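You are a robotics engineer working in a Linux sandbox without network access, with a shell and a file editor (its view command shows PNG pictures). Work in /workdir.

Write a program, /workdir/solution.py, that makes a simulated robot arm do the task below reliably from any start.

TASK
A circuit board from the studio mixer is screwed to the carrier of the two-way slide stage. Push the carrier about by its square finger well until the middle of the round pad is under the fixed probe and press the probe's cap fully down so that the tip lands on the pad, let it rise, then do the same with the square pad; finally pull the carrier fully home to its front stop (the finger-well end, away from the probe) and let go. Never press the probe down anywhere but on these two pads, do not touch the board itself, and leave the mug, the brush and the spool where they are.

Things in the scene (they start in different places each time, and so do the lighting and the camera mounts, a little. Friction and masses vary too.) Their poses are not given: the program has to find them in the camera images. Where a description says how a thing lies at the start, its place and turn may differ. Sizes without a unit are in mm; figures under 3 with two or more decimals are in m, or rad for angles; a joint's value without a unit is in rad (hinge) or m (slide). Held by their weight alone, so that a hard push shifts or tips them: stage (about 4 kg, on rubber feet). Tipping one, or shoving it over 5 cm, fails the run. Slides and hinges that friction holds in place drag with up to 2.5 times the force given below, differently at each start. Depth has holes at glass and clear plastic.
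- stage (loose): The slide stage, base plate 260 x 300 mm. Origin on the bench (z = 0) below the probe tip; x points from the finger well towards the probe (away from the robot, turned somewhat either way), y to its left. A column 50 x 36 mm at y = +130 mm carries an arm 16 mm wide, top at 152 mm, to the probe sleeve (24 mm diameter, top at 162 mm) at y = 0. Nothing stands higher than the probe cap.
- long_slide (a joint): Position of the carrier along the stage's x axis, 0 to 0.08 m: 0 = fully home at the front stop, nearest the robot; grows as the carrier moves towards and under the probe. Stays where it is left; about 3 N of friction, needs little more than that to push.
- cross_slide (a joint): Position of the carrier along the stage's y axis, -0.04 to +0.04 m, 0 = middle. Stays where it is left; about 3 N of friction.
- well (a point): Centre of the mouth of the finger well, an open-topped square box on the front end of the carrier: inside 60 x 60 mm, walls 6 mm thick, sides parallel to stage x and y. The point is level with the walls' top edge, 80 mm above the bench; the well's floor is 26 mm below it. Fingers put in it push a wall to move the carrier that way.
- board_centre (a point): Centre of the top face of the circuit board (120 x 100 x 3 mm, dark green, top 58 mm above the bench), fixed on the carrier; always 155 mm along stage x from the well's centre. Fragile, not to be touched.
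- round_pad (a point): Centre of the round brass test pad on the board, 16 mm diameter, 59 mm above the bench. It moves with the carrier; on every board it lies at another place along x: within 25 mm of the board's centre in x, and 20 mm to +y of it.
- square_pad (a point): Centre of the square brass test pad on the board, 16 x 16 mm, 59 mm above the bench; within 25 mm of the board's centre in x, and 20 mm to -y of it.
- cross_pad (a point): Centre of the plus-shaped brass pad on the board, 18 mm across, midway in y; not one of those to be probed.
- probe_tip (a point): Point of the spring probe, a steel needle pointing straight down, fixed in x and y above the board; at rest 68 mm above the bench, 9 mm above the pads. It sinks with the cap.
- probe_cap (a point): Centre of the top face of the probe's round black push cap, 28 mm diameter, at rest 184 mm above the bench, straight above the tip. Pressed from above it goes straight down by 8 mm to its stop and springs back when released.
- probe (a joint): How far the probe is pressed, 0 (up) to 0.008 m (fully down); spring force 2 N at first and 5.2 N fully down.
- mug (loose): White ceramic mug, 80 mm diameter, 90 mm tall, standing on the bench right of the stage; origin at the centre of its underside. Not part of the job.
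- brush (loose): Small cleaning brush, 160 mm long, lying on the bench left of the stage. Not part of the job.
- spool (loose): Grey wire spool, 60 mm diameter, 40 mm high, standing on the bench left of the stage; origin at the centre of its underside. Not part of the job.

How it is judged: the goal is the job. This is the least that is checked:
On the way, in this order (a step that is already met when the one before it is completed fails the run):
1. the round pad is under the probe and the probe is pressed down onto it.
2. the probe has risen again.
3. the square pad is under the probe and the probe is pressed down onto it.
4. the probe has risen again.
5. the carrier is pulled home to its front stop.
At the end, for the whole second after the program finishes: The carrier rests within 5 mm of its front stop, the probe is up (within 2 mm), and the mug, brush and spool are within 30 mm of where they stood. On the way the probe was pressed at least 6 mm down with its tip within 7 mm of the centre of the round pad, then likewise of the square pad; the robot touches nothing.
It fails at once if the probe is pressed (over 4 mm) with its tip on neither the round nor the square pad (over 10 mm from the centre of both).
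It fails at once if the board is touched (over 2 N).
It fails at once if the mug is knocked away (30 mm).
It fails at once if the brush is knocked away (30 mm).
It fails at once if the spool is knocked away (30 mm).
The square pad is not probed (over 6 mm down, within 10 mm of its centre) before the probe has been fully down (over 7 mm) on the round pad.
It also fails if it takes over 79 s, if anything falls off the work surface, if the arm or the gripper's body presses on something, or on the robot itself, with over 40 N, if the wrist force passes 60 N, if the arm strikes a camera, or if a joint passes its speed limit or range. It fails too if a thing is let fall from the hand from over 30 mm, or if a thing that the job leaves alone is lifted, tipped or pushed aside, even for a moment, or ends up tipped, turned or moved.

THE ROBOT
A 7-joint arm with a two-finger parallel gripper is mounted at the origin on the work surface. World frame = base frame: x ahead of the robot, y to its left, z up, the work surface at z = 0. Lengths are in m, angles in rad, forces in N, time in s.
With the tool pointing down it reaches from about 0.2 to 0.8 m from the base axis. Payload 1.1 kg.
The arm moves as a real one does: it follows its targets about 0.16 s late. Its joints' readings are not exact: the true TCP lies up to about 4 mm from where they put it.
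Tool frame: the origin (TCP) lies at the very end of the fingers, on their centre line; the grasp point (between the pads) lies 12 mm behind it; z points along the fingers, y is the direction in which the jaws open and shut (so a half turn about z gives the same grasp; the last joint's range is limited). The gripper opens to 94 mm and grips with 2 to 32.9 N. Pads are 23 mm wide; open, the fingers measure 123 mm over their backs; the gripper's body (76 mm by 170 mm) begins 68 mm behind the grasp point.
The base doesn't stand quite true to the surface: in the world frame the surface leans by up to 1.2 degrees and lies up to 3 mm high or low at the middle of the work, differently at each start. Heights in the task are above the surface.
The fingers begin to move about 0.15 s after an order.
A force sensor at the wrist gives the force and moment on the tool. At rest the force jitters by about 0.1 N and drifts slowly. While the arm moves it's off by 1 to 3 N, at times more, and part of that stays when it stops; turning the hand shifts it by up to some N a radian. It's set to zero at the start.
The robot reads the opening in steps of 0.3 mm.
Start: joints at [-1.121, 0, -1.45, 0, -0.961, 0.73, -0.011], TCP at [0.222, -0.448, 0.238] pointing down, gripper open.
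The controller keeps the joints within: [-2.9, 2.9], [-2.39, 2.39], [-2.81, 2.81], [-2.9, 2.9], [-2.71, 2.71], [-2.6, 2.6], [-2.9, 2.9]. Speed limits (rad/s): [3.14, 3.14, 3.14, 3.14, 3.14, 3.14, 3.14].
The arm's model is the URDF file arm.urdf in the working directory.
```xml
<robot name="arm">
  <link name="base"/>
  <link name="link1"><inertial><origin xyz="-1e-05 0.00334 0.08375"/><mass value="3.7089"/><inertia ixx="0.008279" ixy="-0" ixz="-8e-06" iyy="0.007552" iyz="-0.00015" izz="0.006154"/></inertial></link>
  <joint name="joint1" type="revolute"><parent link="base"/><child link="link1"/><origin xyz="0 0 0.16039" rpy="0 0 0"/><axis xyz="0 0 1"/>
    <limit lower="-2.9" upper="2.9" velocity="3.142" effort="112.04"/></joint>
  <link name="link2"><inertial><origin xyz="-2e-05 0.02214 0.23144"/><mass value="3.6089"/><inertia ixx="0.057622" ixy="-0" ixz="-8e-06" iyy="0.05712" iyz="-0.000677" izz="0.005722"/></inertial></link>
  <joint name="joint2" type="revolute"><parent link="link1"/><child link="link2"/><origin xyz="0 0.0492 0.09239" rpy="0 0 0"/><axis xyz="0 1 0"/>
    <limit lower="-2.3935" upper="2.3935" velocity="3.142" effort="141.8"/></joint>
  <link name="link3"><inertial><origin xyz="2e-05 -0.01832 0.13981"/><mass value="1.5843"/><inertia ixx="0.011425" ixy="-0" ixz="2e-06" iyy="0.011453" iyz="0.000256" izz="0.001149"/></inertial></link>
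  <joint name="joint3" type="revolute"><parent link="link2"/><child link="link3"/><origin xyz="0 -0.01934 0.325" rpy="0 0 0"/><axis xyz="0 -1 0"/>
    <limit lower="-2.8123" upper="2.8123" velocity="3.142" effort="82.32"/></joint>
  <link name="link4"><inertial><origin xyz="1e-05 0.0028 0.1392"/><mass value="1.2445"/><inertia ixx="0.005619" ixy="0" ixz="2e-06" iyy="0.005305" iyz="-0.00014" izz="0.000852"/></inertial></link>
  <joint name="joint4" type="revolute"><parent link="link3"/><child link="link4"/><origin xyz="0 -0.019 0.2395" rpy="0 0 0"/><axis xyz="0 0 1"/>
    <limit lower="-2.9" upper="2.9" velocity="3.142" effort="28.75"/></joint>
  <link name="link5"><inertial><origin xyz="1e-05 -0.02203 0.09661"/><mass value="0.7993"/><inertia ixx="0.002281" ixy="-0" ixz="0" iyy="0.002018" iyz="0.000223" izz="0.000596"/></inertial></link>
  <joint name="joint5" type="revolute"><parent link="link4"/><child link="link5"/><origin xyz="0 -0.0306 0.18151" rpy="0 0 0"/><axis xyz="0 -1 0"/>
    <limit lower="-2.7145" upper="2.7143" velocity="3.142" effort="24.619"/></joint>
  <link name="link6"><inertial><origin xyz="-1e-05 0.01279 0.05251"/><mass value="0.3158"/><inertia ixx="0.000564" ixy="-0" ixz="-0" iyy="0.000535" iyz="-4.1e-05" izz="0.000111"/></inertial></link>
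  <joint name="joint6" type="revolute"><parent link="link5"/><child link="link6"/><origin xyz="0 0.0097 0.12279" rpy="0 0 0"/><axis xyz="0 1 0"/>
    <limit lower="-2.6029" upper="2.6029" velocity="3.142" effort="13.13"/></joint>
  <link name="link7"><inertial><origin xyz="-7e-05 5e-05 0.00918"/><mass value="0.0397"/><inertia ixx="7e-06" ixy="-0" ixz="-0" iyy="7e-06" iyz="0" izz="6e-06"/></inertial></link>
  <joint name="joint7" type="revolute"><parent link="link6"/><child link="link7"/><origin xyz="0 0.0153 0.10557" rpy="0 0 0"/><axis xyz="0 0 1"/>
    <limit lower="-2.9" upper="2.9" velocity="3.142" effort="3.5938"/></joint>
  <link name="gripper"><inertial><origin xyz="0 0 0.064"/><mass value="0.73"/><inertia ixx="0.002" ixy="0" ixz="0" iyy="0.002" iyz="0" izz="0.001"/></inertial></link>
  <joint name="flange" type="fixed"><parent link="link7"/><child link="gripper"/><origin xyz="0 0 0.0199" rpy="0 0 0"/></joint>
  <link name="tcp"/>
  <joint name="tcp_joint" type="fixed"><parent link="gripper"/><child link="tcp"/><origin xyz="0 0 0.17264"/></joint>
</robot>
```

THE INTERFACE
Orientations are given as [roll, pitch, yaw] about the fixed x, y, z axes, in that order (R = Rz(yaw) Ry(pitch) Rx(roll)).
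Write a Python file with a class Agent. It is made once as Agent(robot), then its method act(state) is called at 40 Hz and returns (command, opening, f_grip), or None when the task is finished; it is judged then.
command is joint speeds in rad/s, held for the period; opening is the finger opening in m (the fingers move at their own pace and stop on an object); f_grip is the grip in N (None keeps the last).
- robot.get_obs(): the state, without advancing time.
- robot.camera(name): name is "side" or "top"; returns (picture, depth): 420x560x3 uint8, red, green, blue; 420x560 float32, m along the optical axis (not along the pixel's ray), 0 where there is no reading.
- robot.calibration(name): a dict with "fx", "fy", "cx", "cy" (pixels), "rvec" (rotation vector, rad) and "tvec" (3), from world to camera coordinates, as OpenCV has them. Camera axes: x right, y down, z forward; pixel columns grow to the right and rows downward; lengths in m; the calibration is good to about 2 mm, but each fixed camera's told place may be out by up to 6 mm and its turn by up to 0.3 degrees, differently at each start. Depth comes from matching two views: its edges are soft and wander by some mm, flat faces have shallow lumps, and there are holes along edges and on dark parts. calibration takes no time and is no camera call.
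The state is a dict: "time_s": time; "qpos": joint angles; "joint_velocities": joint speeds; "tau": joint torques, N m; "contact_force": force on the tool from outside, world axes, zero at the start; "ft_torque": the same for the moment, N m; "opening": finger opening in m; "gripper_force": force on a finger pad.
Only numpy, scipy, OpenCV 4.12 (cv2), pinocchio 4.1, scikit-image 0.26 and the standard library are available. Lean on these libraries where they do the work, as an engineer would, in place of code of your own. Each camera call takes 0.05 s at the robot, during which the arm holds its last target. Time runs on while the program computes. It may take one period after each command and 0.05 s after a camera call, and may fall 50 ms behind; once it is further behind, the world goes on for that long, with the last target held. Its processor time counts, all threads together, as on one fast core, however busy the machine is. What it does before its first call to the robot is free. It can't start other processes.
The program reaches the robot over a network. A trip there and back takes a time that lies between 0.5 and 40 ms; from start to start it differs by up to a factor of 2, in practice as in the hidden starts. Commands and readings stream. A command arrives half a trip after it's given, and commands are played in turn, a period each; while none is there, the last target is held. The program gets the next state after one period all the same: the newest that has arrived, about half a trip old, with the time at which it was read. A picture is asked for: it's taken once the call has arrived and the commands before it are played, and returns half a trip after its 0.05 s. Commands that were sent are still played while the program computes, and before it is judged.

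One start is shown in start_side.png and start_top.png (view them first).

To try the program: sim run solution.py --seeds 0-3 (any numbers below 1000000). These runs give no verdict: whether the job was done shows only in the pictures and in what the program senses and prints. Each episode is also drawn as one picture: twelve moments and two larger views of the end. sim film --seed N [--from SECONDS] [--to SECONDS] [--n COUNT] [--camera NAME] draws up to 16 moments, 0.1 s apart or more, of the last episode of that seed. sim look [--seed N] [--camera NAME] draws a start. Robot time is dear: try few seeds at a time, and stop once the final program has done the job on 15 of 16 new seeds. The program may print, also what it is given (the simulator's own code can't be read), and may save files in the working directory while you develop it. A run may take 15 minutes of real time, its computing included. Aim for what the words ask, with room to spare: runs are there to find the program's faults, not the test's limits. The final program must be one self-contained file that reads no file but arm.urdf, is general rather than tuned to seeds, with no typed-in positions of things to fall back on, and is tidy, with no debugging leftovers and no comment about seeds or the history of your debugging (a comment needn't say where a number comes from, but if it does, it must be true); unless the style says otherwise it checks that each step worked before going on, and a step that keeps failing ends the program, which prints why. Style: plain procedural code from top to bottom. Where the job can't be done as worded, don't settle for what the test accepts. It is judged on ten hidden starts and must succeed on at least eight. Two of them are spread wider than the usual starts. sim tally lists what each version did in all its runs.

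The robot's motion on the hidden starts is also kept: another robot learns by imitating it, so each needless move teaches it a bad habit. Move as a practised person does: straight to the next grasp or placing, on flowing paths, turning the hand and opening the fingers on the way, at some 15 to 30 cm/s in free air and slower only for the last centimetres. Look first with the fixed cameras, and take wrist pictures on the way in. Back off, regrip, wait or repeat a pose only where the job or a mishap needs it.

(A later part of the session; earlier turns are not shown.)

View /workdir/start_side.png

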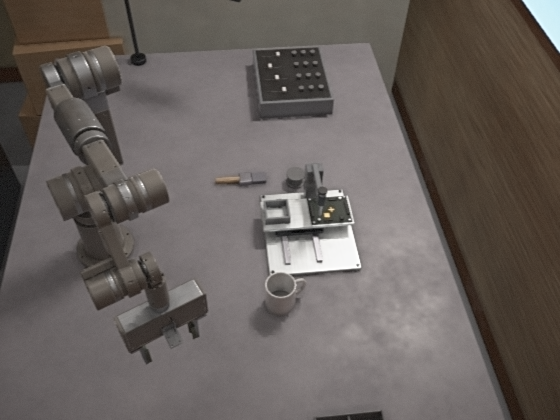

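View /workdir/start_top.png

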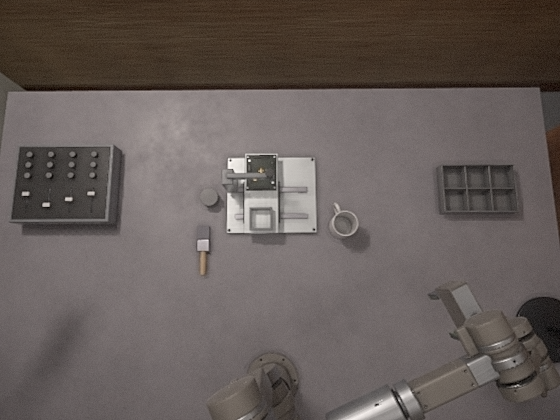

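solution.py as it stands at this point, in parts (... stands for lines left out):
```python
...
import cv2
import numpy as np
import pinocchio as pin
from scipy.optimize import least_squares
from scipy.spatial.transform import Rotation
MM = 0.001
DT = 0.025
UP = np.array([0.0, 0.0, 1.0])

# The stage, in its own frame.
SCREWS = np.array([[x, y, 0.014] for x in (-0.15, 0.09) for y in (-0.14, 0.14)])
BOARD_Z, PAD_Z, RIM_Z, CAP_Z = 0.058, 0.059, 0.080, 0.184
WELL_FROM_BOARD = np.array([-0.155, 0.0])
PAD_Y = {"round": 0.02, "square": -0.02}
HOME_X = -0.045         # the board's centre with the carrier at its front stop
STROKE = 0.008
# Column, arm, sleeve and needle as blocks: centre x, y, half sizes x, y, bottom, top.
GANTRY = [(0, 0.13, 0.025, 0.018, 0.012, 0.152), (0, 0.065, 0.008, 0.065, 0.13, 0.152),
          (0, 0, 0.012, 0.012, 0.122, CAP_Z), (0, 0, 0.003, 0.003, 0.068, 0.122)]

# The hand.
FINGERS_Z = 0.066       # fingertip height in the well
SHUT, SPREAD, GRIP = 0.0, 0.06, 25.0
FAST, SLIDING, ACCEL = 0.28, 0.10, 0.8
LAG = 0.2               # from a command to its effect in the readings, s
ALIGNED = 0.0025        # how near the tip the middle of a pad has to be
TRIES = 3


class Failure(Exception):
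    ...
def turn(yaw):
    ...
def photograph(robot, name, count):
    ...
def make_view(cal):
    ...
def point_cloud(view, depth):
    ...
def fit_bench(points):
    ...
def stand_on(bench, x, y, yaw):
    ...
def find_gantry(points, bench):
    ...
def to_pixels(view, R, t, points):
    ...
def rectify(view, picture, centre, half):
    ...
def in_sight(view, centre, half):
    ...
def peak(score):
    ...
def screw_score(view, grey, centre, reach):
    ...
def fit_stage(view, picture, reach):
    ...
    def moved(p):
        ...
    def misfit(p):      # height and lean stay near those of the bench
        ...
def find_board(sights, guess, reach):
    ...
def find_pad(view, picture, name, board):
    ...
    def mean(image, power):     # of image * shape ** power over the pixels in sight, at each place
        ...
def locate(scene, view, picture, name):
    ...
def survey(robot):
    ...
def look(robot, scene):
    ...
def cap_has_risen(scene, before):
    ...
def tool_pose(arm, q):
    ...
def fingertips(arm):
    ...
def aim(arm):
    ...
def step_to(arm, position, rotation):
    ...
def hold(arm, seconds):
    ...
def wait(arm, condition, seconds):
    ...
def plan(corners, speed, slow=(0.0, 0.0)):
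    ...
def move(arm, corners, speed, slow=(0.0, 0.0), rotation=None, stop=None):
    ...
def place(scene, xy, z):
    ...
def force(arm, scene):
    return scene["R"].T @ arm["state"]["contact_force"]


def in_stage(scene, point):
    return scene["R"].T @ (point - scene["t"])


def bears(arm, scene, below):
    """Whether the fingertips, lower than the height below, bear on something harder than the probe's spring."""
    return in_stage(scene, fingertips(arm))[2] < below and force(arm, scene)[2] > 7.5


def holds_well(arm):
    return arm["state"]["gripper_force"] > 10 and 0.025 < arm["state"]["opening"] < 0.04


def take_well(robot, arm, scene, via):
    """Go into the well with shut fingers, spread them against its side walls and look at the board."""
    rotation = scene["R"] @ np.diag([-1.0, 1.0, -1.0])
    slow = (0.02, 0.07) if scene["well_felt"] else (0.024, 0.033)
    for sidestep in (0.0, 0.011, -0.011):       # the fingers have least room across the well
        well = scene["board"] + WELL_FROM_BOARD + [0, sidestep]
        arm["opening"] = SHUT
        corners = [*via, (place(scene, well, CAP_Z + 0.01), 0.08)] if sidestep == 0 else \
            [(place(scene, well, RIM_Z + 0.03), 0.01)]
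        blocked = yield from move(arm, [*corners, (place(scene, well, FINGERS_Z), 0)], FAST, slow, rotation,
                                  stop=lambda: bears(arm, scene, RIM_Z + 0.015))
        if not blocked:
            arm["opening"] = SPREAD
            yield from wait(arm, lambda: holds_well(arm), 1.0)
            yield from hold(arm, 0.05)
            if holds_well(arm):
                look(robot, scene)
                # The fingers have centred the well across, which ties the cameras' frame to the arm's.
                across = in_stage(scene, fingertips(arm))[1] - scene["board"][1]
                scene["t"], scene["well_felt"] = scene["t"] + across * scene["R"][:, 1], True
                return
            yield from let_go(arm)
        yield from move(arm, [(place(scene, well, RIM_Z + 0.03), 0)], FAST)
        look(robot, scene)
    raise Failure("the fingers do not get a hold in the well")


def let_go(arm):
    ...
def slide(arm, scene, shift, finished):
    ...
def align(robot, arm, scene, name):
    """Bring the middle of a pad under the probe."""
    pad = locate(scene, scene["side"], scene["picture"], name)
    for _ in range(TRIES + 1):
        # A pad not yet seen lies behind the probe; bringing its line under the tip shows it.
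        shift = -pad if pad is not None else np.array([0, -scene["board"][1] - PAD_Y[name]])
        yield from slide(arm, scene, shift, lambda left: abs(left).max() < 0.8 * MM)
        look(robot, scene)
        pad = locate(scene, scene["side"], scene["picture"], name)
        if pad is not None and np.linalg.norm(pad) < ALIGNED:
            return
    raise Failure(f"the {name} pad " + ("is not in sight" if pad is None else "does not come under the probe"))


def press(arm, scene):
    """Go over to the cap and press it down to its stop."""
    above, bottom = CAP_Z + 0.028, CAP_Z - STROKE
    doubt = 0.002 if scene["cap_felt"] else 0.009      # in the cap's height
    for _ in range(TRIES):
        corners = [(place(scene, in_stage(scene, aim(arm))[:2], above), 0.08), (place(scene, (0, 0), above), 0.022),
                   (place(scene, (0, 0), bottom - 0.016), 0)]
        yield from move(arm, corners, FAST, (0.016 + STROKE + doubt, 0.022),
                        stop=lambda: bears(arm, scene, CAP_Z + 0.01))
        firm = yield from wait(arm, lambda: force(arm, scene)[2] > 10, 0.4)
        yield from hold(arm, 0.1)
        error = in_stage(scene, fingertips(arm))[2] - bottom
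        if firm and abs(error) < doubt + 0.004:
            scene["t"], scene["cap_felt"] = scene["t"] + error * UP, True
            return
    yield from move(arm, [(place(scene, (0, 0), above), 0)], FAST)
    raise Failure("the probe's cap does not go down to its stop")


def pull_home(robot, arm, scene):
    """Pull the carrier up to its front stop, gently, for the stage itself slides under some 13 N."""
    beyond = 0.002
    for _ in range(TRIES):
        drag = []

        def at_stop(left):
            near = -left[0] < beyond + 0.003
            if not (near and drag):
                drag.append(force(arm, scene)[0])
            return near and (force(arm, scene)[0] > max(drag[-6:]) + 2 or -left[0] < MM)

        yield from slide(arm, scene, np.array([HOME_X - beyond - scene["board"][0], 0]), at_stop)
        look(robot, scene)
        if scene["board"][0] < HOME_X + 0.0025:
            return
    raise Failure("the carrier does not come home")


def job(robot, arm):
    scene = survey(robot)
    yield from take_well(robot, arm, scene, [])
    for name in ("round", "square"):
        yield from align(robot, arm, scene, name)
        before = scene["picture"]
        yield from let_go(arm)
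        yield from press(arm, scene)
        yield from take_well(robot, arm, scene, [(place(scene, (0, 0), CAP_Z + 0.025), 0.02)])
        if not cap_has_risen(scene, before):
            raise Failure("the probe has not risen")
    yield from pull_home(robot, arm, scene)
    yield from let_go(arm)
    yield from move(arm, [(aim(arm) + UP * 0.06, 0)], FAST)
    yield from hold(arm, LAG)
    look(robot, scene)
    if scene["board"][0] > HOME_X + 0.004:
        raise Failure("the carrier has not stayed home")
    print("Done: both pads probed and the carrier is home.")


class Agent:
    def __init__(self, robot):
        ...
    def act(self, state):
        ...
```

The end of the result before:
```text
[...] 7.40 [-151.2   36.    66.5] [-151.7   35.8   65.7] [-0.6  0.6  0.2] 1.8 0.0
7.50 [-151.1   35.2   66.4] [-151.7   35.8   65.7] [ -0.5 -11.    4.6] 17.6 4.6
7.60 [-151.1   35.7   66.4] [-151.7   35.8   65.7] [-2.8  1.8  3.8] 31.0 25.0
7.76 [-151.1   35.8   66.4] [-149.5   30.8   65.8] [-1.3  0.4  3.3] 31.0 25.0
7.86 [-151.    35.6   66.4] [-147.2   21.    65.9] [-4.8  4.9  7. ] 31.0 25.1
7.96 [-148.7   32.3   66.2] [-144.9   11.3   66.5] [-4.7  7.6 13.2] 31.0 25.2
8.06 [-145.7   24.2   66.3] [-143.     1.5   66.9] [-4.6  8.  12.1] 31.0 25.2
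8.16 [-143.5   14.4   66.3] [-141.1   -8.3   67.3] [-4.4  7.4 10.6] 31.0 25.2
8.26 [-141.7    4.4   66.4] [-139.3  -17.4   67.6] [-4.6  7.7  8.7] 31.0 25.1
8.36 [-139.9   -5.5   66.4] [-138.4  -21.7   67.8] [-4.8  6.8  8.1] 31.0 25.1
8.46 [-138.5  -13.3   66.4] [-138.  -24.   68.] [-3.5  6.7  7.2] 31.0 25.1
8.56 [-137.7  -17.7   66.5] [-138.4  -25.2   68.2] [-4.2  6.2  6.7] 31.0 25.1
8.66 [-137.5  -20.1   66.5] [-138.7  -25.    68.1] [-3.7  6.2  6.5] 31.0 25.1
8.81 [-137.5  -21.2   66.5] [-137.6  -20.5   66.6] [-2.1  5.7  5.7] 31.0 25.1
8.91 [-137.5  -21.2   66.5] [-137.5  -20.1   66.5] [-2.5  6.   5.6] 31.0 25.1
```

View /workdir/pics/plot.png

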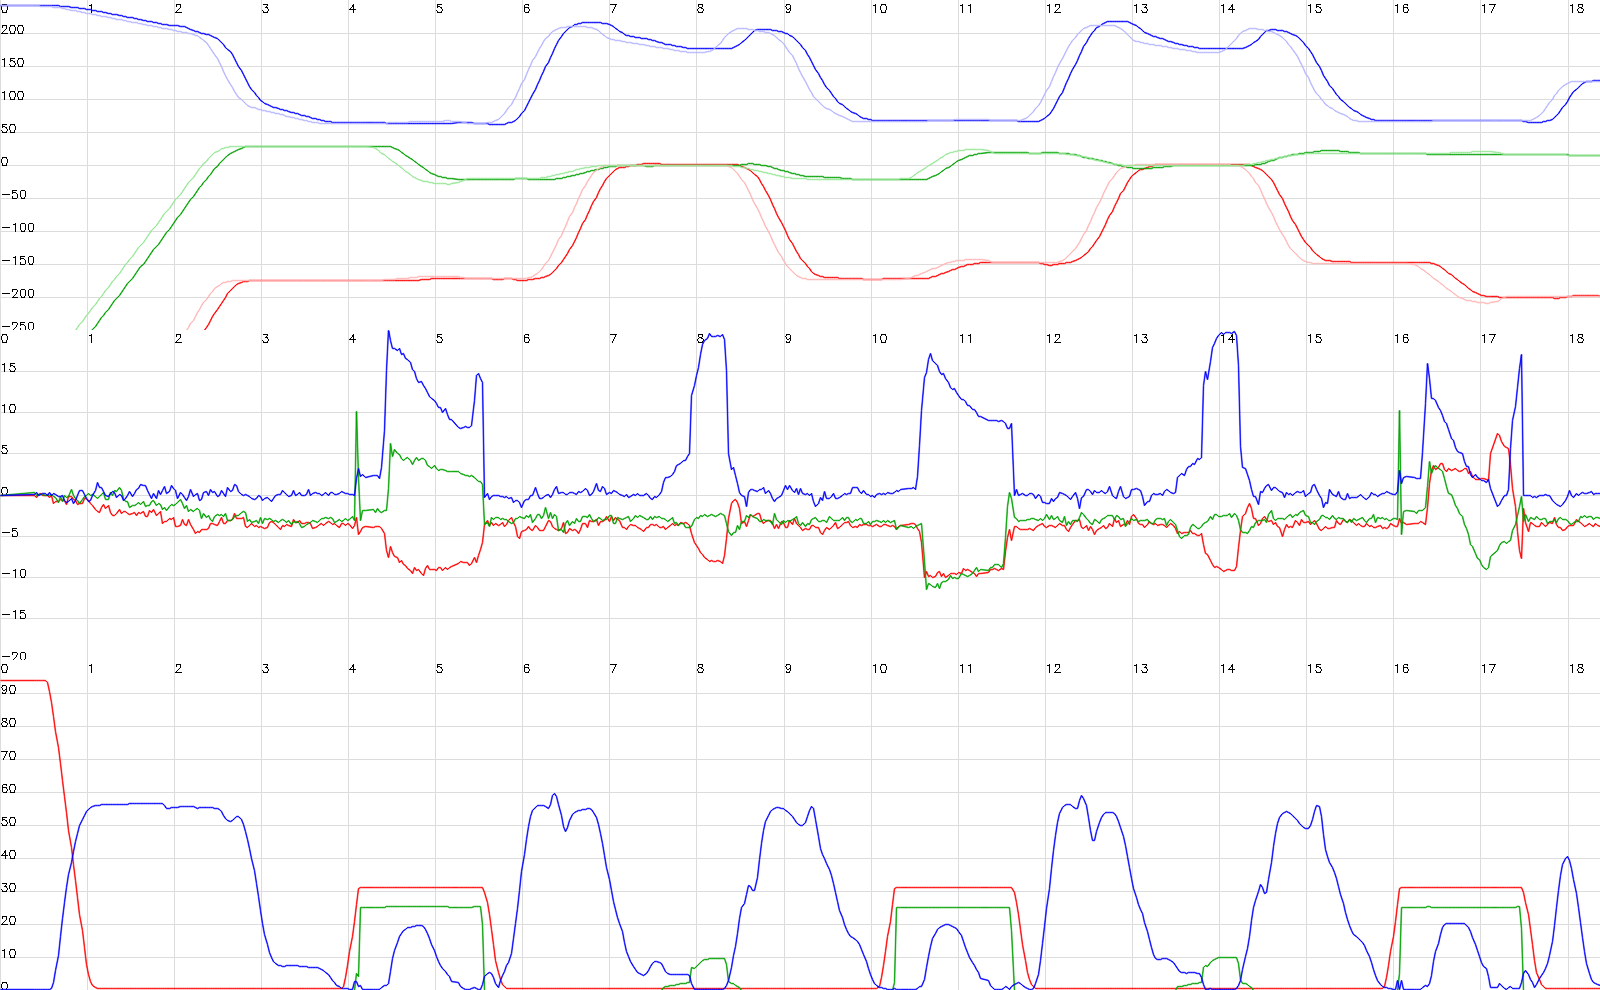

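```bash
cd /workdir; python - <<'E'
s=open('solution.py').read()
def rep(a,b):
    global s
    assert s.count(a)==1,(a,s.count(a));s=s.replace(a,b)
a=s.index('def bears(');b=s.index('def holds_well(')
s=s[:a]+'''def load_gauge(arm, scene, height):
    """A function giving the upward force on the fingertips once they have come down below height.

    The sensor's zero wanders, so it is taken from the readings on the way there.
    """
    free = []

    def load():
        if in_stage(scene, fingertips(arm))[2] > height:
            free.append(force(arm, scene)[2])
            return 0.0
        return force(arm, scene)[2] - np.median(free[-16:]) if free else 0.0

    return load


'''+s[b:]
rep('''        corners = [*via, (place(scene, well, CAP_Z + 0.01), 0.08)] if sidestep == 0 else \\
            [(place(scene, well, RIM_Z + 0.03), 0.01)]
''','''        if sidestep:
            corners = [(place(scene, well, RIM_Z + 0.03), 0.01)]
        else:
            corners = [*via, (place(scene, well, CAP_Z + 0.01), 0.08)]
        load = load_gauge(arm, scene, RIM_Z + 0.015)
''')
rep('bears(arm, scene, RIM_Z + 0.015))','load() > CONTACT)')
rep('''        yield from move(arm, corners, FAST, (0.016 + STROKE + doubt, 0.022),
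                        stop=lambda: bears(arm, scene, CAP_Z + 0.01))
        firm = yield from wait(arm, lambda: force(arm, scene)[2] > 10, 0.4)''','''        load = load_gauge(arm, scene, CAP_Z + 0.012)
        yield from move(arm, corners, FAST, (0.016 + STROKE + doubt, 0.022), stop=lambda: load() > CONTACT)
        firm = yield from wait(arm, lambda: load() > CONTACT + 2, 0.4)''')
rep('TRIES = 3','CONTACT = 7.5           # more than the probe\'s spring can give, N\nTRIES = 3')
rep('''< ALIGNED:
            return''','''< ALIGNED:
            return np.linalg.norm(pad)''')
rep('under the probe."""\n    pad =','under the probe; return how far off it is."""\n    pad =')
rep('        yield from align(robot','        off = yield from align(robot')
rep('''risen")
''','''risen")
        print(f"Probed the {name} pad, {off / MM:.1f} mm from its middle.")
''')
rep('''print("Done: both pads probed and the carrier is home.")''','''print("Done: the carrier is home.")''')
rep('for the stage itself slides under some 13 N','so as not to drag the whole stage along')
rep('''SHUT, SPREAD, GRIP = 0.0, 0.06, 25.0
FAST, SLIDING, ACCEL = 0.28, 0.10, 0.8''','''SHUT, SPREAD = 0.0, 0.06
GRIP = 25.0             # N
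FAST, SLIDING = 0.28, 0.10      # m/s
ACCEL = 0.8             # m/s^2''')
rep('STROKE = 0.008','STROKE = 0.008          # of the probe')
rep('HOME_X = -0.045         #','HOME_X = -0.045         #')
open('solution.py','w').write(s)
E
sed -n '1,40p;195,500p' solution.py; awk 'length>120' solution.py; python -m pyflakes solution.py
```

```text
"""Probe the round and the square pad of the board on the slide stage, then pull the carrier home.

The stage is found in each fixed camera: roughly from depth, then exactly from the base plate's corner
screws, so that the pads are measured relative to the probe. The fingers are spread against the
well's side walls, which makes the carrier follow the hand without play. Lengths are in m.
"""
import cv2
import numpy as np
import pinocchio as pin
from scipy.optimize import least_squares
from scipy.spatial.transform import Rotation

MM = 0.001
DT = 0.025
UP = np.array([0.0, 0.0, 1.0])

# The stage, in its own frame.
SCREWS = np.array([[x, y, 0.014] for x in (-0.15, 0.09) for y in (-0.14, 0.14)])
BOARD_Z, PAD_Z, RIM_Z, CAP_Z = 0.058, 0.059, 0.080, 0.184
WELL_FROM_BOARD = np.array([-0.155, 0.0])
PAD_Y = {"round": 0.02, "square": -0.02}
HOME_X = -0.045         # the board's centre with the carrier at its front stop
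STROKE = 0.008          # of the probe
# Column, arm, sleeve and needle as blocks: centre x, y, half sizes x, y, bottom, top.
GANTRY = [(0, 0.13, 0.025, 0.018, 0.012, 0.152), (0, 0.065, 0.008, 0.065, 0.13, 0.152),
          (0, 0, 0.012, 0.012, 0.122, CAP_Z), (0, 0, 0.003, 0.003, 0.068, 0.122)]

# The hand.
FINGERS_Z = 0.066       # fingertip height in the well
SHUT, SPREAD = 0.0, 0.06
GRIP = 25.0             # N
FAST, SLIDING = 0.28, 0.10      # m/s
ACCEL = 0.8             # m/s^2
LAG = 0.2               # from a command to its effect in the readings, s
ALIGNED = 0.0025        # how near the tip the middle of a pad has to be
CONTACT = 7.5           # more than the probe's spring can give, N
TRIES = 3


class Failure(Exception):
    edges /= abs(edges).sum() * len(sights)
    score = 0
    for view, picture in sights:
        light = np.log(np.maximum(rectify(view, picture, centre, half)[..., 2], 10))
        mask = cv2.erode(in_sight(view, centre, half), np.ones((7, 7)))
        for slope, edge in zip(np.gradient(cv2.GaussianBlur(light, (0, 0), 1.2)), edges):
            score = score + cv2.matchTemplate(np.tanh(slope / 0.15) * mask, edge, cv2.TM_CCORR)
    score, offset = peak(score)
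    if score < 0.2:
        raise Failure("the board is not in sight")
    return guess + offset


def find_pad(view, picture, name, board):
    """Centre of a brass pad along its line on the board, and the share of it in sight (0 if not found)."""
    centre, half = np.array([board[0], board[1] + PAD_Y[name], PAD_Z]), (40, 16)
    patch, mask = rectify(view, picture, centre, half), in_sight(view, centre, half)
    brass = (patch[..., 0] - 0.7 * patch[..., 2]) * mask
    x, y = np.mgrid[-12:13, -11:12]
    size = np.hypot(x, y) if name == "round" else np.maximum(abs(x), abs(y))
    shape = cv2.GaussianBlur(np.clip(8.5 - size, 0, 1).astype(np.float32), (0, 0), 1.5)

    def mean(image, power):     # of image * shape ** power over the pixels in sight, at each place
        return cv2.matchTemplate(image, shape ** power, cv2.TM_CCORR) / count

    count = np.maximum(cv2.matchTemplate(mask, shape ** 0, cv2.TM_CCORR), 1)
    share = mean(mask, 1) * count / shape.sum()
    spread = (mean(brass ** 2, 0) - mean(brass, 0) ** 2 + 9) * (mean(mask, 2) - mean(mask, 1) ** 2)
    match = (mean(brass, 1) - mean(brass, 0) * mean(mask, 1)) / np.sqrt(np.maximum(spread, 1e-3))
    match *= np.clip(share / 0.3, 0, 1)
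    score, offset = peak(match)
    return centre[:2] + offset, share.flat[match.argmax()] if score > 0.78 else 0.0


def locate(scene, view, picture, name):
    """A pad's place: from this picture, or else from a better sight of it before; None if never seen."""
    pad, share = find_pad(view, picture, name, scene["board"])
    along, best_share = scene["pads"].get(name, (None, 0.25))
    if share > min(best_share, 0.85):
        scene["pads"][name] = pad[0] - scene["board"][0], share
        return pad
    return None if along is None else scene["board"] + [along, PAD_Y[name]]


def survey(robot):
    """Find the stage, the board, and where along the board the pads in sight lie."""
    top, side = (make_view(robot.calibration(name)) for name in ("top", "side"))
    top_picture, top_depth = photograph(robot, "top", 2)
    side_picture, side_depth = photograph(robot, "side", 2)
    points = point_cloud(top, top_depth)
    bench = fit_bench(points)
    top["R"], top["t"] = stand_on(bench, *find_gantry(points, bench))
    if not fit_stage(top, top_picture, 28):
        raise Failure("the top camera does not see the base plate's screws")
    yaw = np.arctan2(top["R"][1, 0], top["R"][0, 0])
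    side["R"], side["t"] = stand_on(fit_bench(point_cloud(side, side_depth)), *top["t"][:2], yaw)
    if not fit_stage(side, side_picture, 26):
        raise Failure("the side camera does not see the base plate's screws")

    sights = [(top, top_picture), (side, side_picture)]
    board = find_board(sights, np.array([HOME_X + 0.04, 0.0]), 50)
    # The slanted view is the less sure across the stage, so it is drawn halfway to the board as both see it.
    bias = 0.5 * np.r_[find_board(sights[1:], board, 6) - board, 0]
    side["t"], side["screws"] = side["t"] + side["R"] @ bias, SCREWS - bias
    scene = {"side": side, "R": top["R"], "t": 0.6 * top["t"] + 0.4 * side["t"], "board": board, "pads": {},
             "well_felt": False, "cap_felt": False}
    for name in PAD_Y:
        for view, picture in sights:
            locate(scene, view, picture, name)
    return scene


def look(robot, scene):
    """Take a side picture and update the board's place from it, allowing for any creep of the stage."""
    scene["picture"], _ = photograph(robot, "side", 1)
    fit_stage(scene["side"], scene["picture"], 4)
    scene["board"] = find_board([(scene["side"], scene["picture"])], scene["board"], 20)


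def cap_has_risen(scene, before):
    """Whether the cap, as it was in the picture before the press, now fits better up than down."""
    cap = rectify(scene["side"], before, UP * CAP_Z, (15, 15))
    up, down = (cv2.matchTemplate(rectify(scene["side"], scene["picture"], UP * z, (15, 15)), cap,
                                  cv2.TM_CCOEFF_NORMED).max() for z in (CAP_Z, CAP_Z - STROKE))
    return up > down


# ---------------------------------------------------------------- moving

def tool_pose(arm, q):
    pin.framesForwardKinematics(arm["model"], arm["data"], q)
    return arm["data"].oMf[arm["tcp"]].copy()


def fingertips(arm):
    return tool_pose(arm, arm["state"]["qpos"]).translation


def aim(arm):
    """Where the commands given so far take the fingertips."""
    return tool_pose(arm, arm["q"]).translation


def step_to(arm, position, rotation):
    """The command that moves the joint targets to a tool pose within one period."""
    model, q = arm["model"], arm["q"].copy()
    for _ in range(2):
        pose = tool_pose(arm, q)
        error = np.r_[position - pose.translation, pin.log3(rotation @ pose.rotation.T)]
        J = pin.computeFrameJacobian(model, arm["data"], q, arm["tcp"], pin.LOCAL_WORLD_ALIGNED)
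        q += J.T @ np.linalg.solve(J @ J.T + 1e-5 * np.eye(6), error)
    q = np.clip(q, model.lowerPositionLimit + 0.05, model.upperPositionLimit - 0.05)
    speeds = (q - arm["q"]) / DT
    speeds /= max(1.0, abs(speeds).max() / 2.2)
    arm["q"] = arm["q"] + speeds * DT
    return speeds, arm["opening"], GRIP


def hold(arm, seconds):
    for _ in range(round(seconds / DT)):
        yield np.zeros(7), arm["opening"], GRIP


def wait(arm, condition, seconds):
    """Hold still until condition() is true, for seconds at most; return whether it is."""
    for _ in range(round(seconds / DT)):
        if condition():
            return True
        yield from hold(arm, DT)
    return False


def plan(corners, speed, slow=(0.0, 0.0)):
    """Positions, one a period, along a polyline with rounded corners.

    Each corner is (point, rounding); the last slow[0] of the way is done at the speed slow[1].
    """
    points, line = [corner[0] for corner in corners], [corners[0][0]]
    u = np.linspace(0, 1, 60)[:, None]
    for before, (corner, rounding), after in zip(points, corners[1:-1], points[2:]):
        a, b = (corner + (end - corner) * min(1, rounding / max(np.linalg.norm(end - corner), 1e-9))
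                for end in (line[-1], after))
        line += list((1 - u) ** 2 * a + 2 * u * (1 - u) * corner + u ** 2 * b)
    line = np.array(line + [points[-1]])
    along = np.r_[0, np.cumsum(np.linalg.norm(np.diff(line, axis=0), axis=1))]
    s, ds = np.linspace(0, max(along[-1], 1e-5), 400, retstep=True)
    path = np.transpose([np.interp(s, along, axis) for axis in line.T])
    bend = np.linalg.norm(np.gradient(np.gradient(path, ds, axis=0), ds, axis=0), axis=1)
    limit = np.minimum(speed, np.sqrt(1.5 * ACCEL / np.maximum(bend, 1e-6)))
    limit[s > s[-1] - slow[0]] = slow[1]
    limit[[0, -1]] = 0
    v = np.sqrt((limit ** 2 + 2 * ACCEL * abs(s[:, None] - s)).min(axis=1))
    times = np.r_[0, np.cumsum(2 * ds / (v[1:] + v[:-1]))]
    ticks = np.arange(-3, times[-1] / DT + 5) * DT
    return np.transpose([np.convolve(np.interp(ticks, times, axis), np.ones(4) / 4, "valid") for axis in path.T])


def move(arm, corners, speed, slow=(0.0, 0.0), rotation=None, stop=None):
    """Move the fingertips past corners, turning the hand on the way; True if stop() ended the move."""
    start = tool_pose(arm, arm["q"])
    path = plan([(start.translation, 0), *corners], speed, slow)
    twist = np.zeros(3) if rotation is None else pin.log3(rotation @ start.rotation.T)
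    for i, position in enumerate(path):
        if stop is not None and stop():
            return True
        u = min(1.0, i / (0.7 * len(path)))
        yield step_to(arm, position, pin.exp3(twist * u * u * (3 - 2 * u)) @ start.rotation)
    return False


# ---------------------------------------------------------------- the job

def place(scene, xy, z):
    """A point of the stage's frame in the robot's own coordinates."""
    return scene["R"] @ [*xy, z] + scene["t"]


def force(arm, scene):
    return scene["R"].T @ arm["state"]["contact_force"]


def in_stage(scene, point):
    return scene["R"].T @ (point - scene["t"])


def load_gauge(arm, scene, height):
    """A function giving the upward force on the fingertips once they have come down below height.

    The sensor's zero wanders, so it is taken from the readings on the way there.
    """
    free = []

    def load():
        if in_stage(scene, fingertips(arm))[2] > height:
            free.append(force(arm, scene)[2])
            return 0.0
        return force(arm, scene)[2] - np.median(free[-16:]) if free else 0.0

    return load


def holds_well(arm):
    return arm["state"]["gripper_force"] > 10 and 0.025 < arm["state"]["opening"] < 0.04


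def take_well(robot, arm, scene, via):
    """Go into the well with shut fingers, spread them against its side walls and look at the board."""
    rotation = scene["R"] @ np.diag([-1.0, 1.0, -1.0])
    slow = (0.02, 0.07) if scene["well_felt"] else (0.024, 0.033)
    for sidestep in (0.0, 0.011, -0.011):       # the fingers have least room across the well
        well = scene["board"] + WELL_FROM_BOARD + [0, sidestep]
        arm["opening"] = SHUT
        if sidestep:
            corners = [(place(scene, well, RIM_Z + 0.03), 0.01)]
        else:
            corners = [*via, (place(scene, well, CAP_Z + 0.01), 0.08)]
        load = load_gauge(arm, scene, RIM_Z + 0.015)
        blocked = yield from move(arm, [*corners, (place(scene, well, FINGERS_Z), 0)], FAST, slow, rotation,
                                  stop=lambda: load() > CONTACT)
        if not blocked:
            arm["opening"] = SPREAD
            yield from wait(arm, lambda: holds_well(arm), 1.0)
            yield from hold(arm, 0.05)
            if holds_well(arm):
                look(robot, scene)
                # The fingers have centred the well across, which ties the cameras' frame to the arm's.
                across = in_stage(scene, fingertips(arm))[1] - scene["board"][1]
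                scene["t"], scene["well_felt"] = scene["t"] + across * scene["R"][:, 1], True
                return
            yield from let_go(arm)
        yield from move(arm, [(place(scene, well, RIM_Z + 0.03), 0)], FAST)
        look(robot, scene)
    raise Failure("the fingers do not get a hold in the well")


def let_go(arm):
    """Shut the fingers, and take the strain off the arm so that it does not spring against a wall."""
    arm["opening"] = SHUT
    start, strain = tool_pose(arm, arm["q"]), fingertips(arm) - aim(arm)
    for u in np.linspace(0, 1, 7)[1:]:
        yield step_to(arm, start.translation + strain * u * u * (3 - 2 * u), start.rotation)
    if not (yield from wait(arm, lambda: arm["state"]["gripper_force"] < 3, 1.0)):
        raise Failure("the fingers do not let go of the well")


def slide(arm, scene, shift, finished):
    """Push the carrier by shift until finished(way left) is true.

    The arm gives under the slides' drag, so the hand is steered on its measured place, allowing for the
    commands still to take effect. It yields vertically so as not to bear on the carrier.
    """
    goal = in_stage(scene, fingertips(arm))[:2] + shift
    rotation = tool_pose(arm, arm["q"]).rotation
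    sent = [in_stage(scene, aim(arm))] * round(LAG / DT)
    velocity = np.zeros(3)
    for _ in range(round(4.0 / DT)):
        left = goal - in_stage(scene, fingertips(arm))[:2]
        if finished(left):
            break
        if np.linalg.norm(force(arm, scene)[:2]) > 25:
            raise Failure("the carrier is stuck")
        due = left - (sent[-1] - sent[-round(LAG / DT)])[:2]
        wanted = 8 * due + 0.012 * np.tanh(left / MM)
        wanted *= SLIDING / max(SLIDING, np.linalg.norm(wanted))
        rise = 0.0004 * force(arm, scene)[2] - 0.5 * (sent[-1] - sent[0])[2]
        velocity += np.clip([*wanted, rise] - velocity, -ACCEL * DT, ACCEL * DT)
        sent.append(sent[-1] + velocity * DT)
        yield step_to(arm, place(scene, sent[-1][:2], sent[-1][2]), rotation)
    scene["board"] = scene["board"] + shift - left


def align(robot, arm, scene, name):
    """Bring the middle of a pad under the probe; return how far off it is."""
    pad = locate(scene, scene["side"], scene["picture"], name)
    for _ in range(TRIES + 1):
        # A pad not yet seen lies behind the probe; bringing its line under the tip shows it.
        shift = -pad if pad is not None else np.array([0, -scene["board"][1] - PAD_Y[name]])
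        yield from slide(arm, scene, shift, lambda left: abs(left).max() < 0.8 * MM)
        look(robot, scene)
        pad = locate(scene, scene["side"], scene["picture"], name)
        if pad is not None and np.linalg.norm(pad) < ALIGNED:
            return np.linalg.norm(pad)
    raise Failure(f"the {name} pad " + ("is not in sight" if pad is None else "does not come under the probe"))


def press(arm, scene):
    """Go over to the cap and press it down to its stop."""
    above, bottom = CAP_Z + 0.028, CAP_Z - STROKE
    doubt = 0.002 if scene["cap_felt"] else 0.009      # in the cap's height
    for _ in range(TRIES):
        corners = [(place(scene, in_stage(scene, aim(arm))[:2], above), 0.08), (place(scene, (0, 0), above), 0.022),
                   (place(scene, (0, 0), bottom - 0.016), 0)]
        load = load_gauge(arm, scene, CAP_Z + 0.012)
        yield from move(arm, corners, FAST, (0.016 + STROKE + doubt, 0.022), stop=lambda: load() > CONTACT)
        firm = yield from wait(arm, lambda: load() > CONTACT + 2, 0.4)
        yield from hold(arm, 0.1)
        error = in_stage(scene, fingertips(arm))[2] - bottom
        if firm and abs(error) < doubt + 0.004:
            scene["t"], scene["cap_felt"] = scene["t"] + error * UP, True
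            return
    yield from move(arm, [(place(scene, (0, 0), above), 0)], FAST)
    raise Failure("the probe's cap does not go down to its stop")


def pull_home(robot, arm, scene):
    """Pull the carrier up to its front stop, gently, so as not to drag the whole stage along."""
```

```bash
cd /workdir; sed -i 's/for before, (corner, rounding), after in zip(points, corners\[1:-1\], points\[2:\])/for (corner, rounding), after in zip(corners[1:-1], points[2:])/; s/min(best_share, 0.85)/min(best_share, 0.7)/' solution.py
cat > t5.py <<'E'
from solution import *
import itertools
m=pin.buildModelFromUrdf('arm.urdf')
for x,y,yaw in itertools.product((.48,.76),(-.25,.28),(-.75,.75)):
    a=dict(model=m,data=m.createData(),tcp=m.getFrameId('tcp'),q=np.array([-1.121,0,-1.45,0,-.961,.73,-.011]),opening=0)
    sc=dict(R=turn(yaw),t=np.array([x,y,0]));Q=[];V=[];E=[]
    w=(-.17,.02)
    for c in [[(place(sc,w,.194),.08),(place(sc,w,.066),0)]]+2*[[(place(sc,w,.212),.08),(place(sc,(0,0),.212),.022),(place(sc,(0,0),.172),0)],[(place(sc,(0,0),.209),.02),(place(sc,w,.194),.08),(place(sc,w,.066),0)]]:
        for cmd in move(a,c,FAST,(.02,.03),sc['R']@np.diag([-1.,1,-1])):Q.append(a['q']);V.append(cmd[0])
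        E.append(np.linalg.norm(aim(a)-c[-1][0]))
    print(x,y,yaw,'err mm %.2f'%(max(E)*1e3),'vmax %.2f'%abs(np.array(V)).max(),np.min(Q,0).round(1),np.max(Q,0).round(1))
E
python t5.py; sim run solution.py --seeds 200-207 | grep -v drawn
```

```text
0.48 -0.25 -0.75 err mm 0.00 vmax 0.71 [-1.1 -0.3 -2.  -0.  -1.1  0.4 -0. ] [-0.3  0.1 -1.4  0.  -0.9  0.7  0.4]
0.48 -0.25 0.75 err mm 0.00 vmax 1.70 [-1.1 -0.  -1.7 -0.  -1.   0.5 -1.6] [-0.5  0.1 -1.4  0.  -0.8  0.7 -0. ]
0.48 0.28 -0.75 err mm 0.00 vmax 0.95 [-1.1 -0.6 -1.9 -0.  -1.2  0.5 -0. ] [ 0.8  0.2 -1.4  0.  -0.8  0.7  1.6]
0.48 0.28 0.75 err mm 0.00 vmax 0.92 [-1.1 -0.6 -2.  -0.  -1.2  0.4 -0.4] [ 0.5  0.2 -1.4  0.  -0.9  0.7 -0. ]
0.76 -0.25 -0.75 err mm 0.00 vmax 1.29 [-1.1 -0.  -1.5 -0.  -1.   0.7 -0. ] [-0.2  1.  -0.3  0.  -0.5  1.3  0.6]
0.76 -0.25 0.75 err mm 0.00 vmax 0.98 [-1.1  0.  -1.4 -0.  -1.   0.7 -1.3] [-0.3  1.  -0.3  0.  -0.5  1.3 -0. ]
0.76 0.28 -0.75 err mm 0.00 vmax 0.93 [-1.1 -0.3 -1.7 -0.  -1.1  0.6 -0. ] [ 0.6  1.1 -0.2  0.  -0.5  1.4  1.3]
0.76 0.28 0.75 err mm 0.00 vmax 1.52 [-1.1 -0.2 -1.7 -0.  -1.   0.6 -0.5] [ 0.3  1.1 -0.3  0.  -0.5  1.4 -0. ]
seed 200: ran (19.77 s, 0.16 s of it while the program computed)
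  peaks (forces smoothed over 0.04 s; joint_speed as a share of its limit): {'wrist_N': 21.2, 'joint_speed': 0.26}
  printed:
    Probed the round pad, 1.0 mm from its middle.
    Probed the square pad, 1.9 mm from its middle.
    Done: the carrier is home.
seed 201: ran (20.68 s, 0.17 s of it while the program computed)
  peaks (forces smoothed over 0.04 s; joint_speed as a share of its limit): {'wrist_N': 20.9, 'joint_speed': 0.26}
  printed:
    Probed the round pad, 1.0 mm from its middle.
    Probed the square pad, 2.1 mm from its middle.
    Done: the carrier is home.
seed 202: ran (19.11 s, 0.17 s of it while the program computed)
  peaks (forces smoothed over 0.04 s; joint_speed as a share of its limit): {'wrist_N': 21.11, 'joint_speed': 0.29}
  printed:
    Probed the round pad, 0.9 mm from its middle.
    Probed the square pad, 0.8 mm from its middle.
    Done: the carrier is home.
seed 203: ran (20.38 s, 0.17 s of it while the program computed)
  peaks (forces smoothed over 0.04 s; joint_speed as a share of its limit): {'wrist_N': 20.65, 'joint_speed': 0.25}
  printed:
    Probed the round pad, 0.5 mm from its middle.
    Probed the square pad, 0.7 mm from its middle.
    Done: the carrier is home.
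seed 204: ran (22.15 s, 0.16 s of it while the program computed)
  peaks (forces smoothed over 0.04 s; joint_speed as a share of its limit): {'wrist_N': 21.43, 'joint_speed': 0.29}
  printed:
    Probed the round pad, 2.1 mm from its middle.
    Probed the square pad, 1.0 mm from its middle.
    Done: the carrier is home.
seed 205: ran (19.25 s, 0.14 s of it while the program computed)
  peaks (forces smoothed over 0.04 s; joint_speed as a share of its limit): {'wrist_N': 20.77, 'joint_speed': 0.29}
  printed:
    Probed the round pad, 1.7 mm from its middle.
    Probed the square pad, 0.6 mm from its middle.
    Done: the carrier is home.
seed 206: ran (19.51 s, 0.14 s of it while the program computed)
  peaks (forces smoothed over 0.04 s; joint_speed as a share of its limit): {'wrist_N': 20.59, 'joint_speed': 0.27}
  printed:
    Probed the round pad, 1.6 mm from its middle.
    Probed the square pad, 0.6 mm from its middle.
    Done: the carrier is home.
seed 207: ran (19.71 s, 0.14 s of it while the program computed)
  peaks (forces smoothed over 0.04 s; joint_speed as a share of its limit): {'wrist_N': 19.67, 'joint_speed': 0.29}
  printed:
    Probed the round pad, 0.7 mm from its middle.
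    Probed the square pad, 1.7 mm from its middle.
    Done: the carrier is home.
8 run
```

```bash
cd /workdir; ls -t pics | head -9; sim film --seed 204 --from 3 --to 18 --n 16; sim run solution.py --seeds 208-215 | grep -v -e drawn -e printed; sim tally
```

```text
film_48_207.png
film_48_206.png
film_48_205.png
film_48_204.png
film_48_203.png
film_48_202.png
film_48_201.png
film_48_200.png
film_40_2.png
picture: /workdir/pics/part_0_204.png
seed 208: ran (19.6 s, 0.16 s of it while the program computed)
  peaks (forces smoothed over 0.04 s; joint_speed as a share of its limit): {'wrist_N': 19.53, 'joint_speed': 0.26}
    Probed the round pad, 0.2 mm from its middle.
    Probed the square pad, 1.1 mm from its middle.
    Done: the carrier is home.
seed 209: ran (19.9 s, 0.16 s of it while the program computed)
  peaks (forces smoothed over 0.04 s; joint_speed as a share of its limit): {'wrist_N': 20.76, 'joint_speed': 0.33}
    Probed the round pad, 1.9 mm from its middle.
    Probed the square pad, 0.3 mm from its middle.
    Done: the carrier is home.
seed 210: ran (21.07 s, 0.17 s of it while the program computed)
  peaks (forces smoothed over 0.04 s; joint_speed as a share of its limit): {'wrist_N': 21.28, 'joint_speed': 0.27}
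    Probed the round pad, 2.0 mm from its middle.
    Probed the square pad, 0.7 mm from its middle.
    Done: the carrier is home.
seed 211: ran (19.64 s, 0.15 s of it while the program computed)
  peaks (forces smoothed over 0.04 s; joint_speed as a share of its limit): {'wrist_N': 23.1, 'joint_speed': 0.26}
    Probed the round pad, 1.4 mm from its middle.
    Probed the square pad, 1.5 mm from its middle.
    Done: the carrier is home.
seed 212: ran (18.64 s, 0.15 s of it while the program computed)
  peaks (forces smoothed over 0.04 s; joint_speed as a share of its limit): {'wrist_N': 20.11, 'joint_speed': 0.27}
    Probed the round pad, 1.2 mm from its middle.
    Probed the square pad, 2.4 mm from its middle.
    Done: the carrier is home.
seed 213: ran (19.85 s, 0.14 s of it while the program computed)
  peaks (forces smoothed over 0.04 s; joint_speed as a share of its limit): {'wrist_N': 21.74, 'joint_speed': 0.27}
    Probed the round pad, 1.2 mm from its middle.
    Probed the square pad, 0.7 mm from its middle.
    Done: the carrier is home.
seed 214: ran (20.28 s, 0.14 s of it while the program computed)
  peaks (forces smoothed over 0.04 s; joint_speed as a share of its limit): {'wrist_N': 19.72, 'joint_speed': 0.28}
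    Probed the round pad, 0.5 mm from its middle.
    Probed the square pad, 0.9 mm from its middle.
    Done: the carrier is home.
seed 215: ran (19.94 s, 0.15 s of it while the program computed)
  peaks (forces smoothed over 0.04 s; joint_speed as a share of its limit): {'wrist_N': 20.28, 'joint_speed': 0.28}
    Probed the round pad, 1.2 mm from its middle.
    Probed the square pad, 1.0 mm from its middle.
    Done: the carrier is home.
8 run
version 1, cap.py: 6 runs, on seeds 0-5; peak wrist force 0 N, highest fall 0 mm, largest shift of a thing to be left alone 0 mm
version 2, dev.py: 1 runs, on seeds 1; peak wrist force 21 N, highest fall 0 mm, largest shift of a thing to be left alone 0 mm
version 3, dev.py: 1 runs, on seeds 2; peak wrist force 20 N, highest fall 0 mm, largest shift of a thing to be left alone 0 mm
version 4, cap.py: 24 runs, on seeds 10-33; peak wrist force 0 N, highest fall 0 mm, largest shift of a thing to be left alone 0 mm
version 5, dev.py: 5 runs, on seeds 100-104; peak wrist force 22 N, highest fall 0 mm, largest shift of a thing to be left alone 0 mm
version 6, dev.py: 2 runs, on seeds 101-102; peak wrist force 22 N, highest fall 0 mm, largest shift of a thing to be left alone 0 mm
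version 7, dev2.py: 1 runs, on seeds 2; peak wrist force 21 N, highest fall 0 mm, largest shift of a thing to be left alone 0 mm
version 8, solution.py as it stands: 16 runs, on seeds 200-215; peak wrist force 23 N, highest fall 0 mm, largest shift of a thing to be left alone 0 mm
```

View /workdir/pics/part_0_204.png

```bash
cd /workdir; python - <<'E'
import cv2,glob,numpy as np
T=[cv2.imread(glob.glob(f'pics/film_*_{s}.png')[0])[730:1030,760:1140] for s in range(200,216)]
cv2.imwrite('pics/ends.png',np.vstack([np.hstack(T[i:i+4]) for i in range(0,16,4)]))
E
mkdir -p dev; mv cap.py dev.py dev2.py devtail.py g.py p0.py per.py plot.py t?.py view.py data dev/; ls; tail -50 solution.py
```

View /workdir/pics/ends.png

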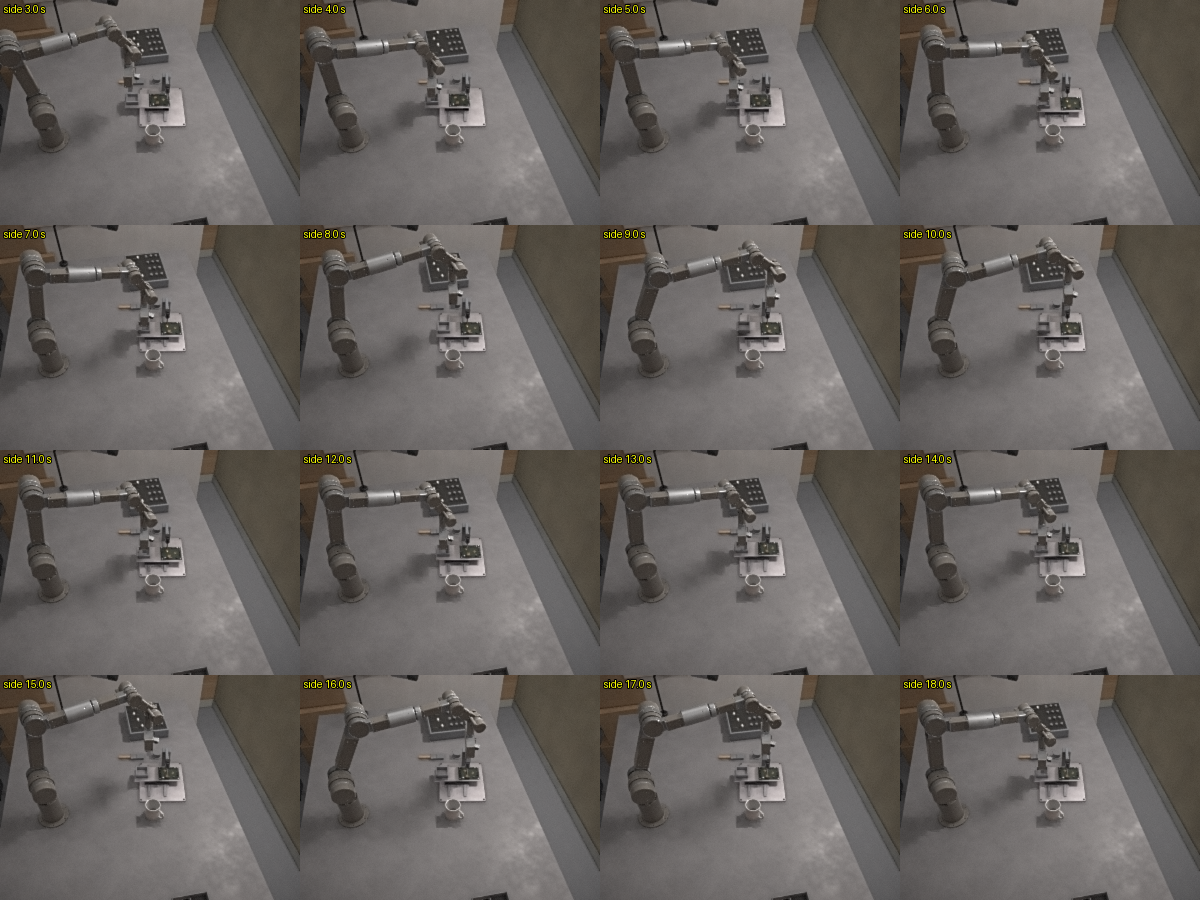

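```text
arm.urdf
dev
pics
solution.py
start_side.png
start_top.png
        def at_stop(left):
            near = -left[0] < beyond + 0.003
            if not (near and drag):
                drag.append(force(arm, scene)[0])
            return near and (force(arm, scene)[0] > max(drag[-6:]) + 2 or -left[0] < MM)

        yield from slide(arm, scene, np.array([HOME_X - beyond - scene["board"][0], 0]), at_stop)
        look(robot, scene)
        if scene["board"][0] < HOME_X + 0.0025:
            return
    raise Failure("the carrier does not come home")


def job(robot, arm):
    scene = survey(robot)
    yield from take_well(robot, arm, scene, [])
    for name in ("round", "square"):
        off = yield from align(robot, arm, scene, name)
        before = scene["picture"]
        yield from let_go(arm)
        yield from press(arm, scene)
        yield from take_well(robot, arm, scene, [(place(scene, (0, 0), CAP_Z + 0.025), 0.02)])
        if not cap_has_risen(scene, before):
            raise Failure("the probe has not risen")
        print(f"Probed the {name} pad, {off / MM:.1f} mm from its middle.")
    yield from pull_home(robot, arm, scene)
    yield from let_go(arm)
    yield from move(arm, [(aim(arm) + UP * 0.06, 0)], FAST)
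    yield from hold(arm, LAG)
    look(robot, scene)
    if scene["board"][0] > HOME_X + 0.004:
        raise Failure("the carrier has not stayed home")
    print("Done: the carrier is home.")


class Agent:
    def __init__(self, robot):
        model = pin.buildModelFromUrdf("arm.urdf")
        self.arm = {"model": model, "data": model.createData(), "tcp": model.getFrameId("tcp")}
        self.steps = job(robot, self.arm)

    def act(self, state):
        self.arm["state"] = state
        self.arm.setdefault("q", np.array(state["qpos"], float))
        self.arm.setdefault("opening", state["opening"])
        try:
            return next(self.steps, None)
        except Failure as failure:
            print("Stopped:", failure)
            return None
```

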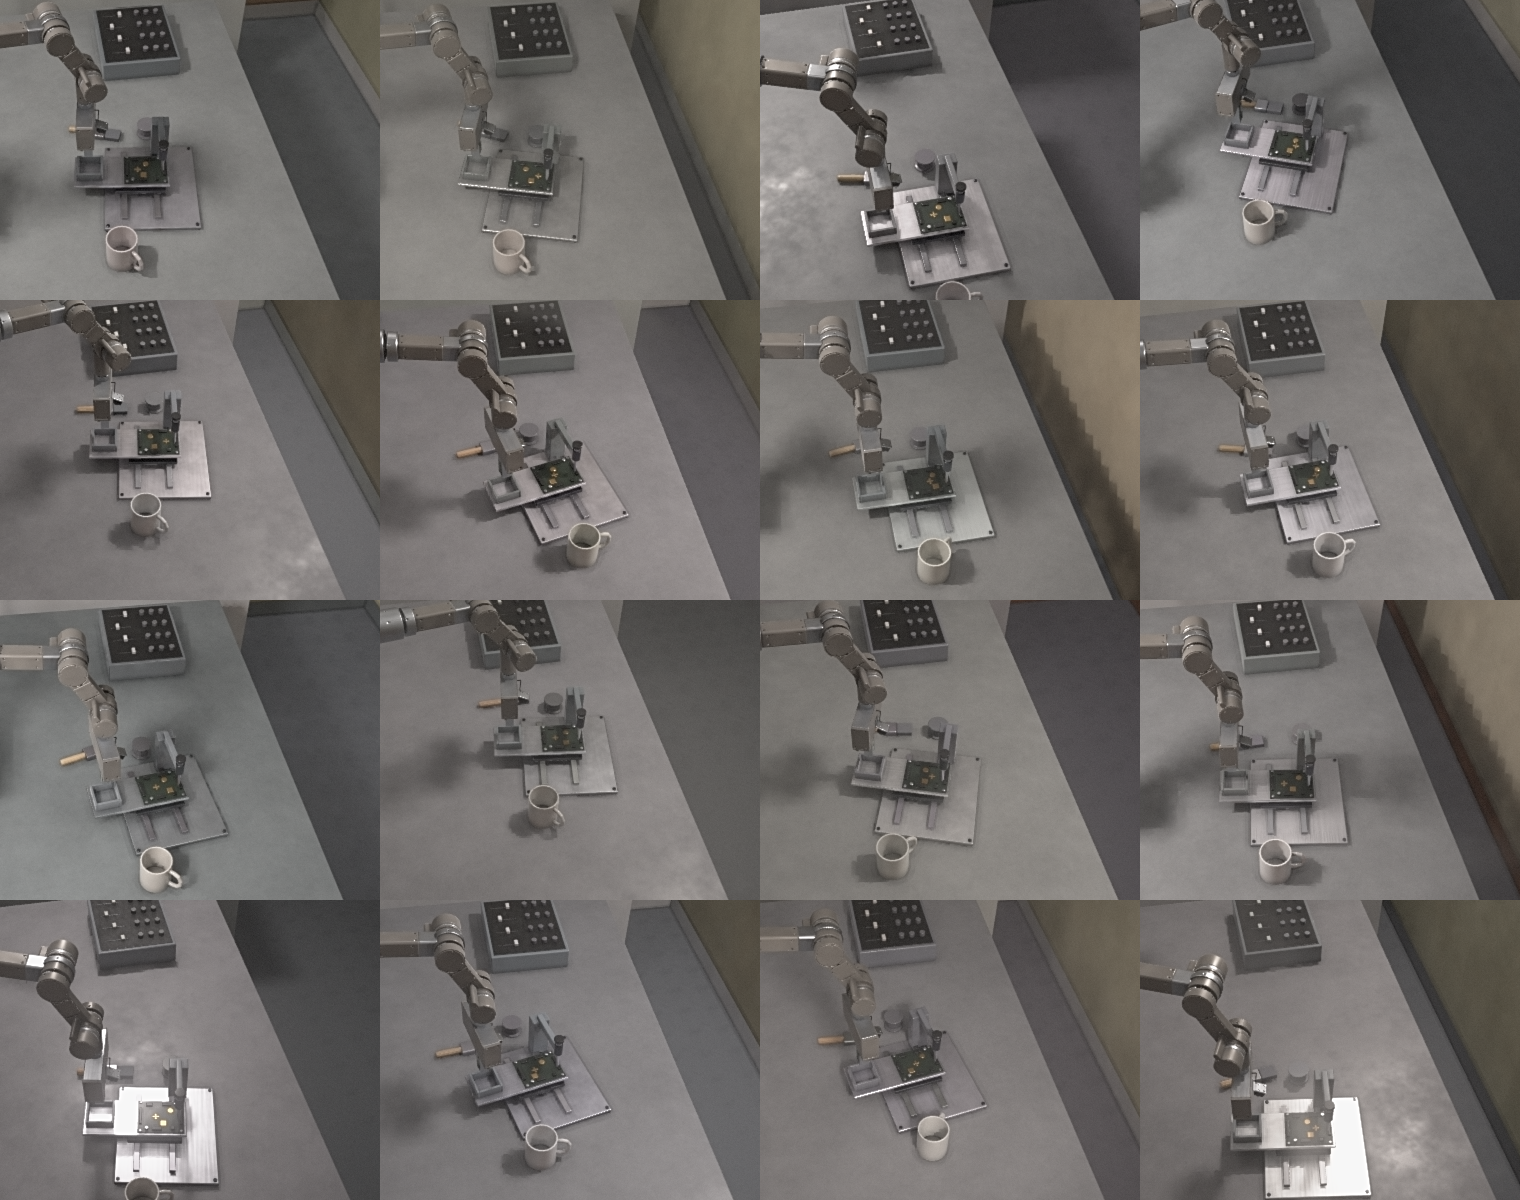

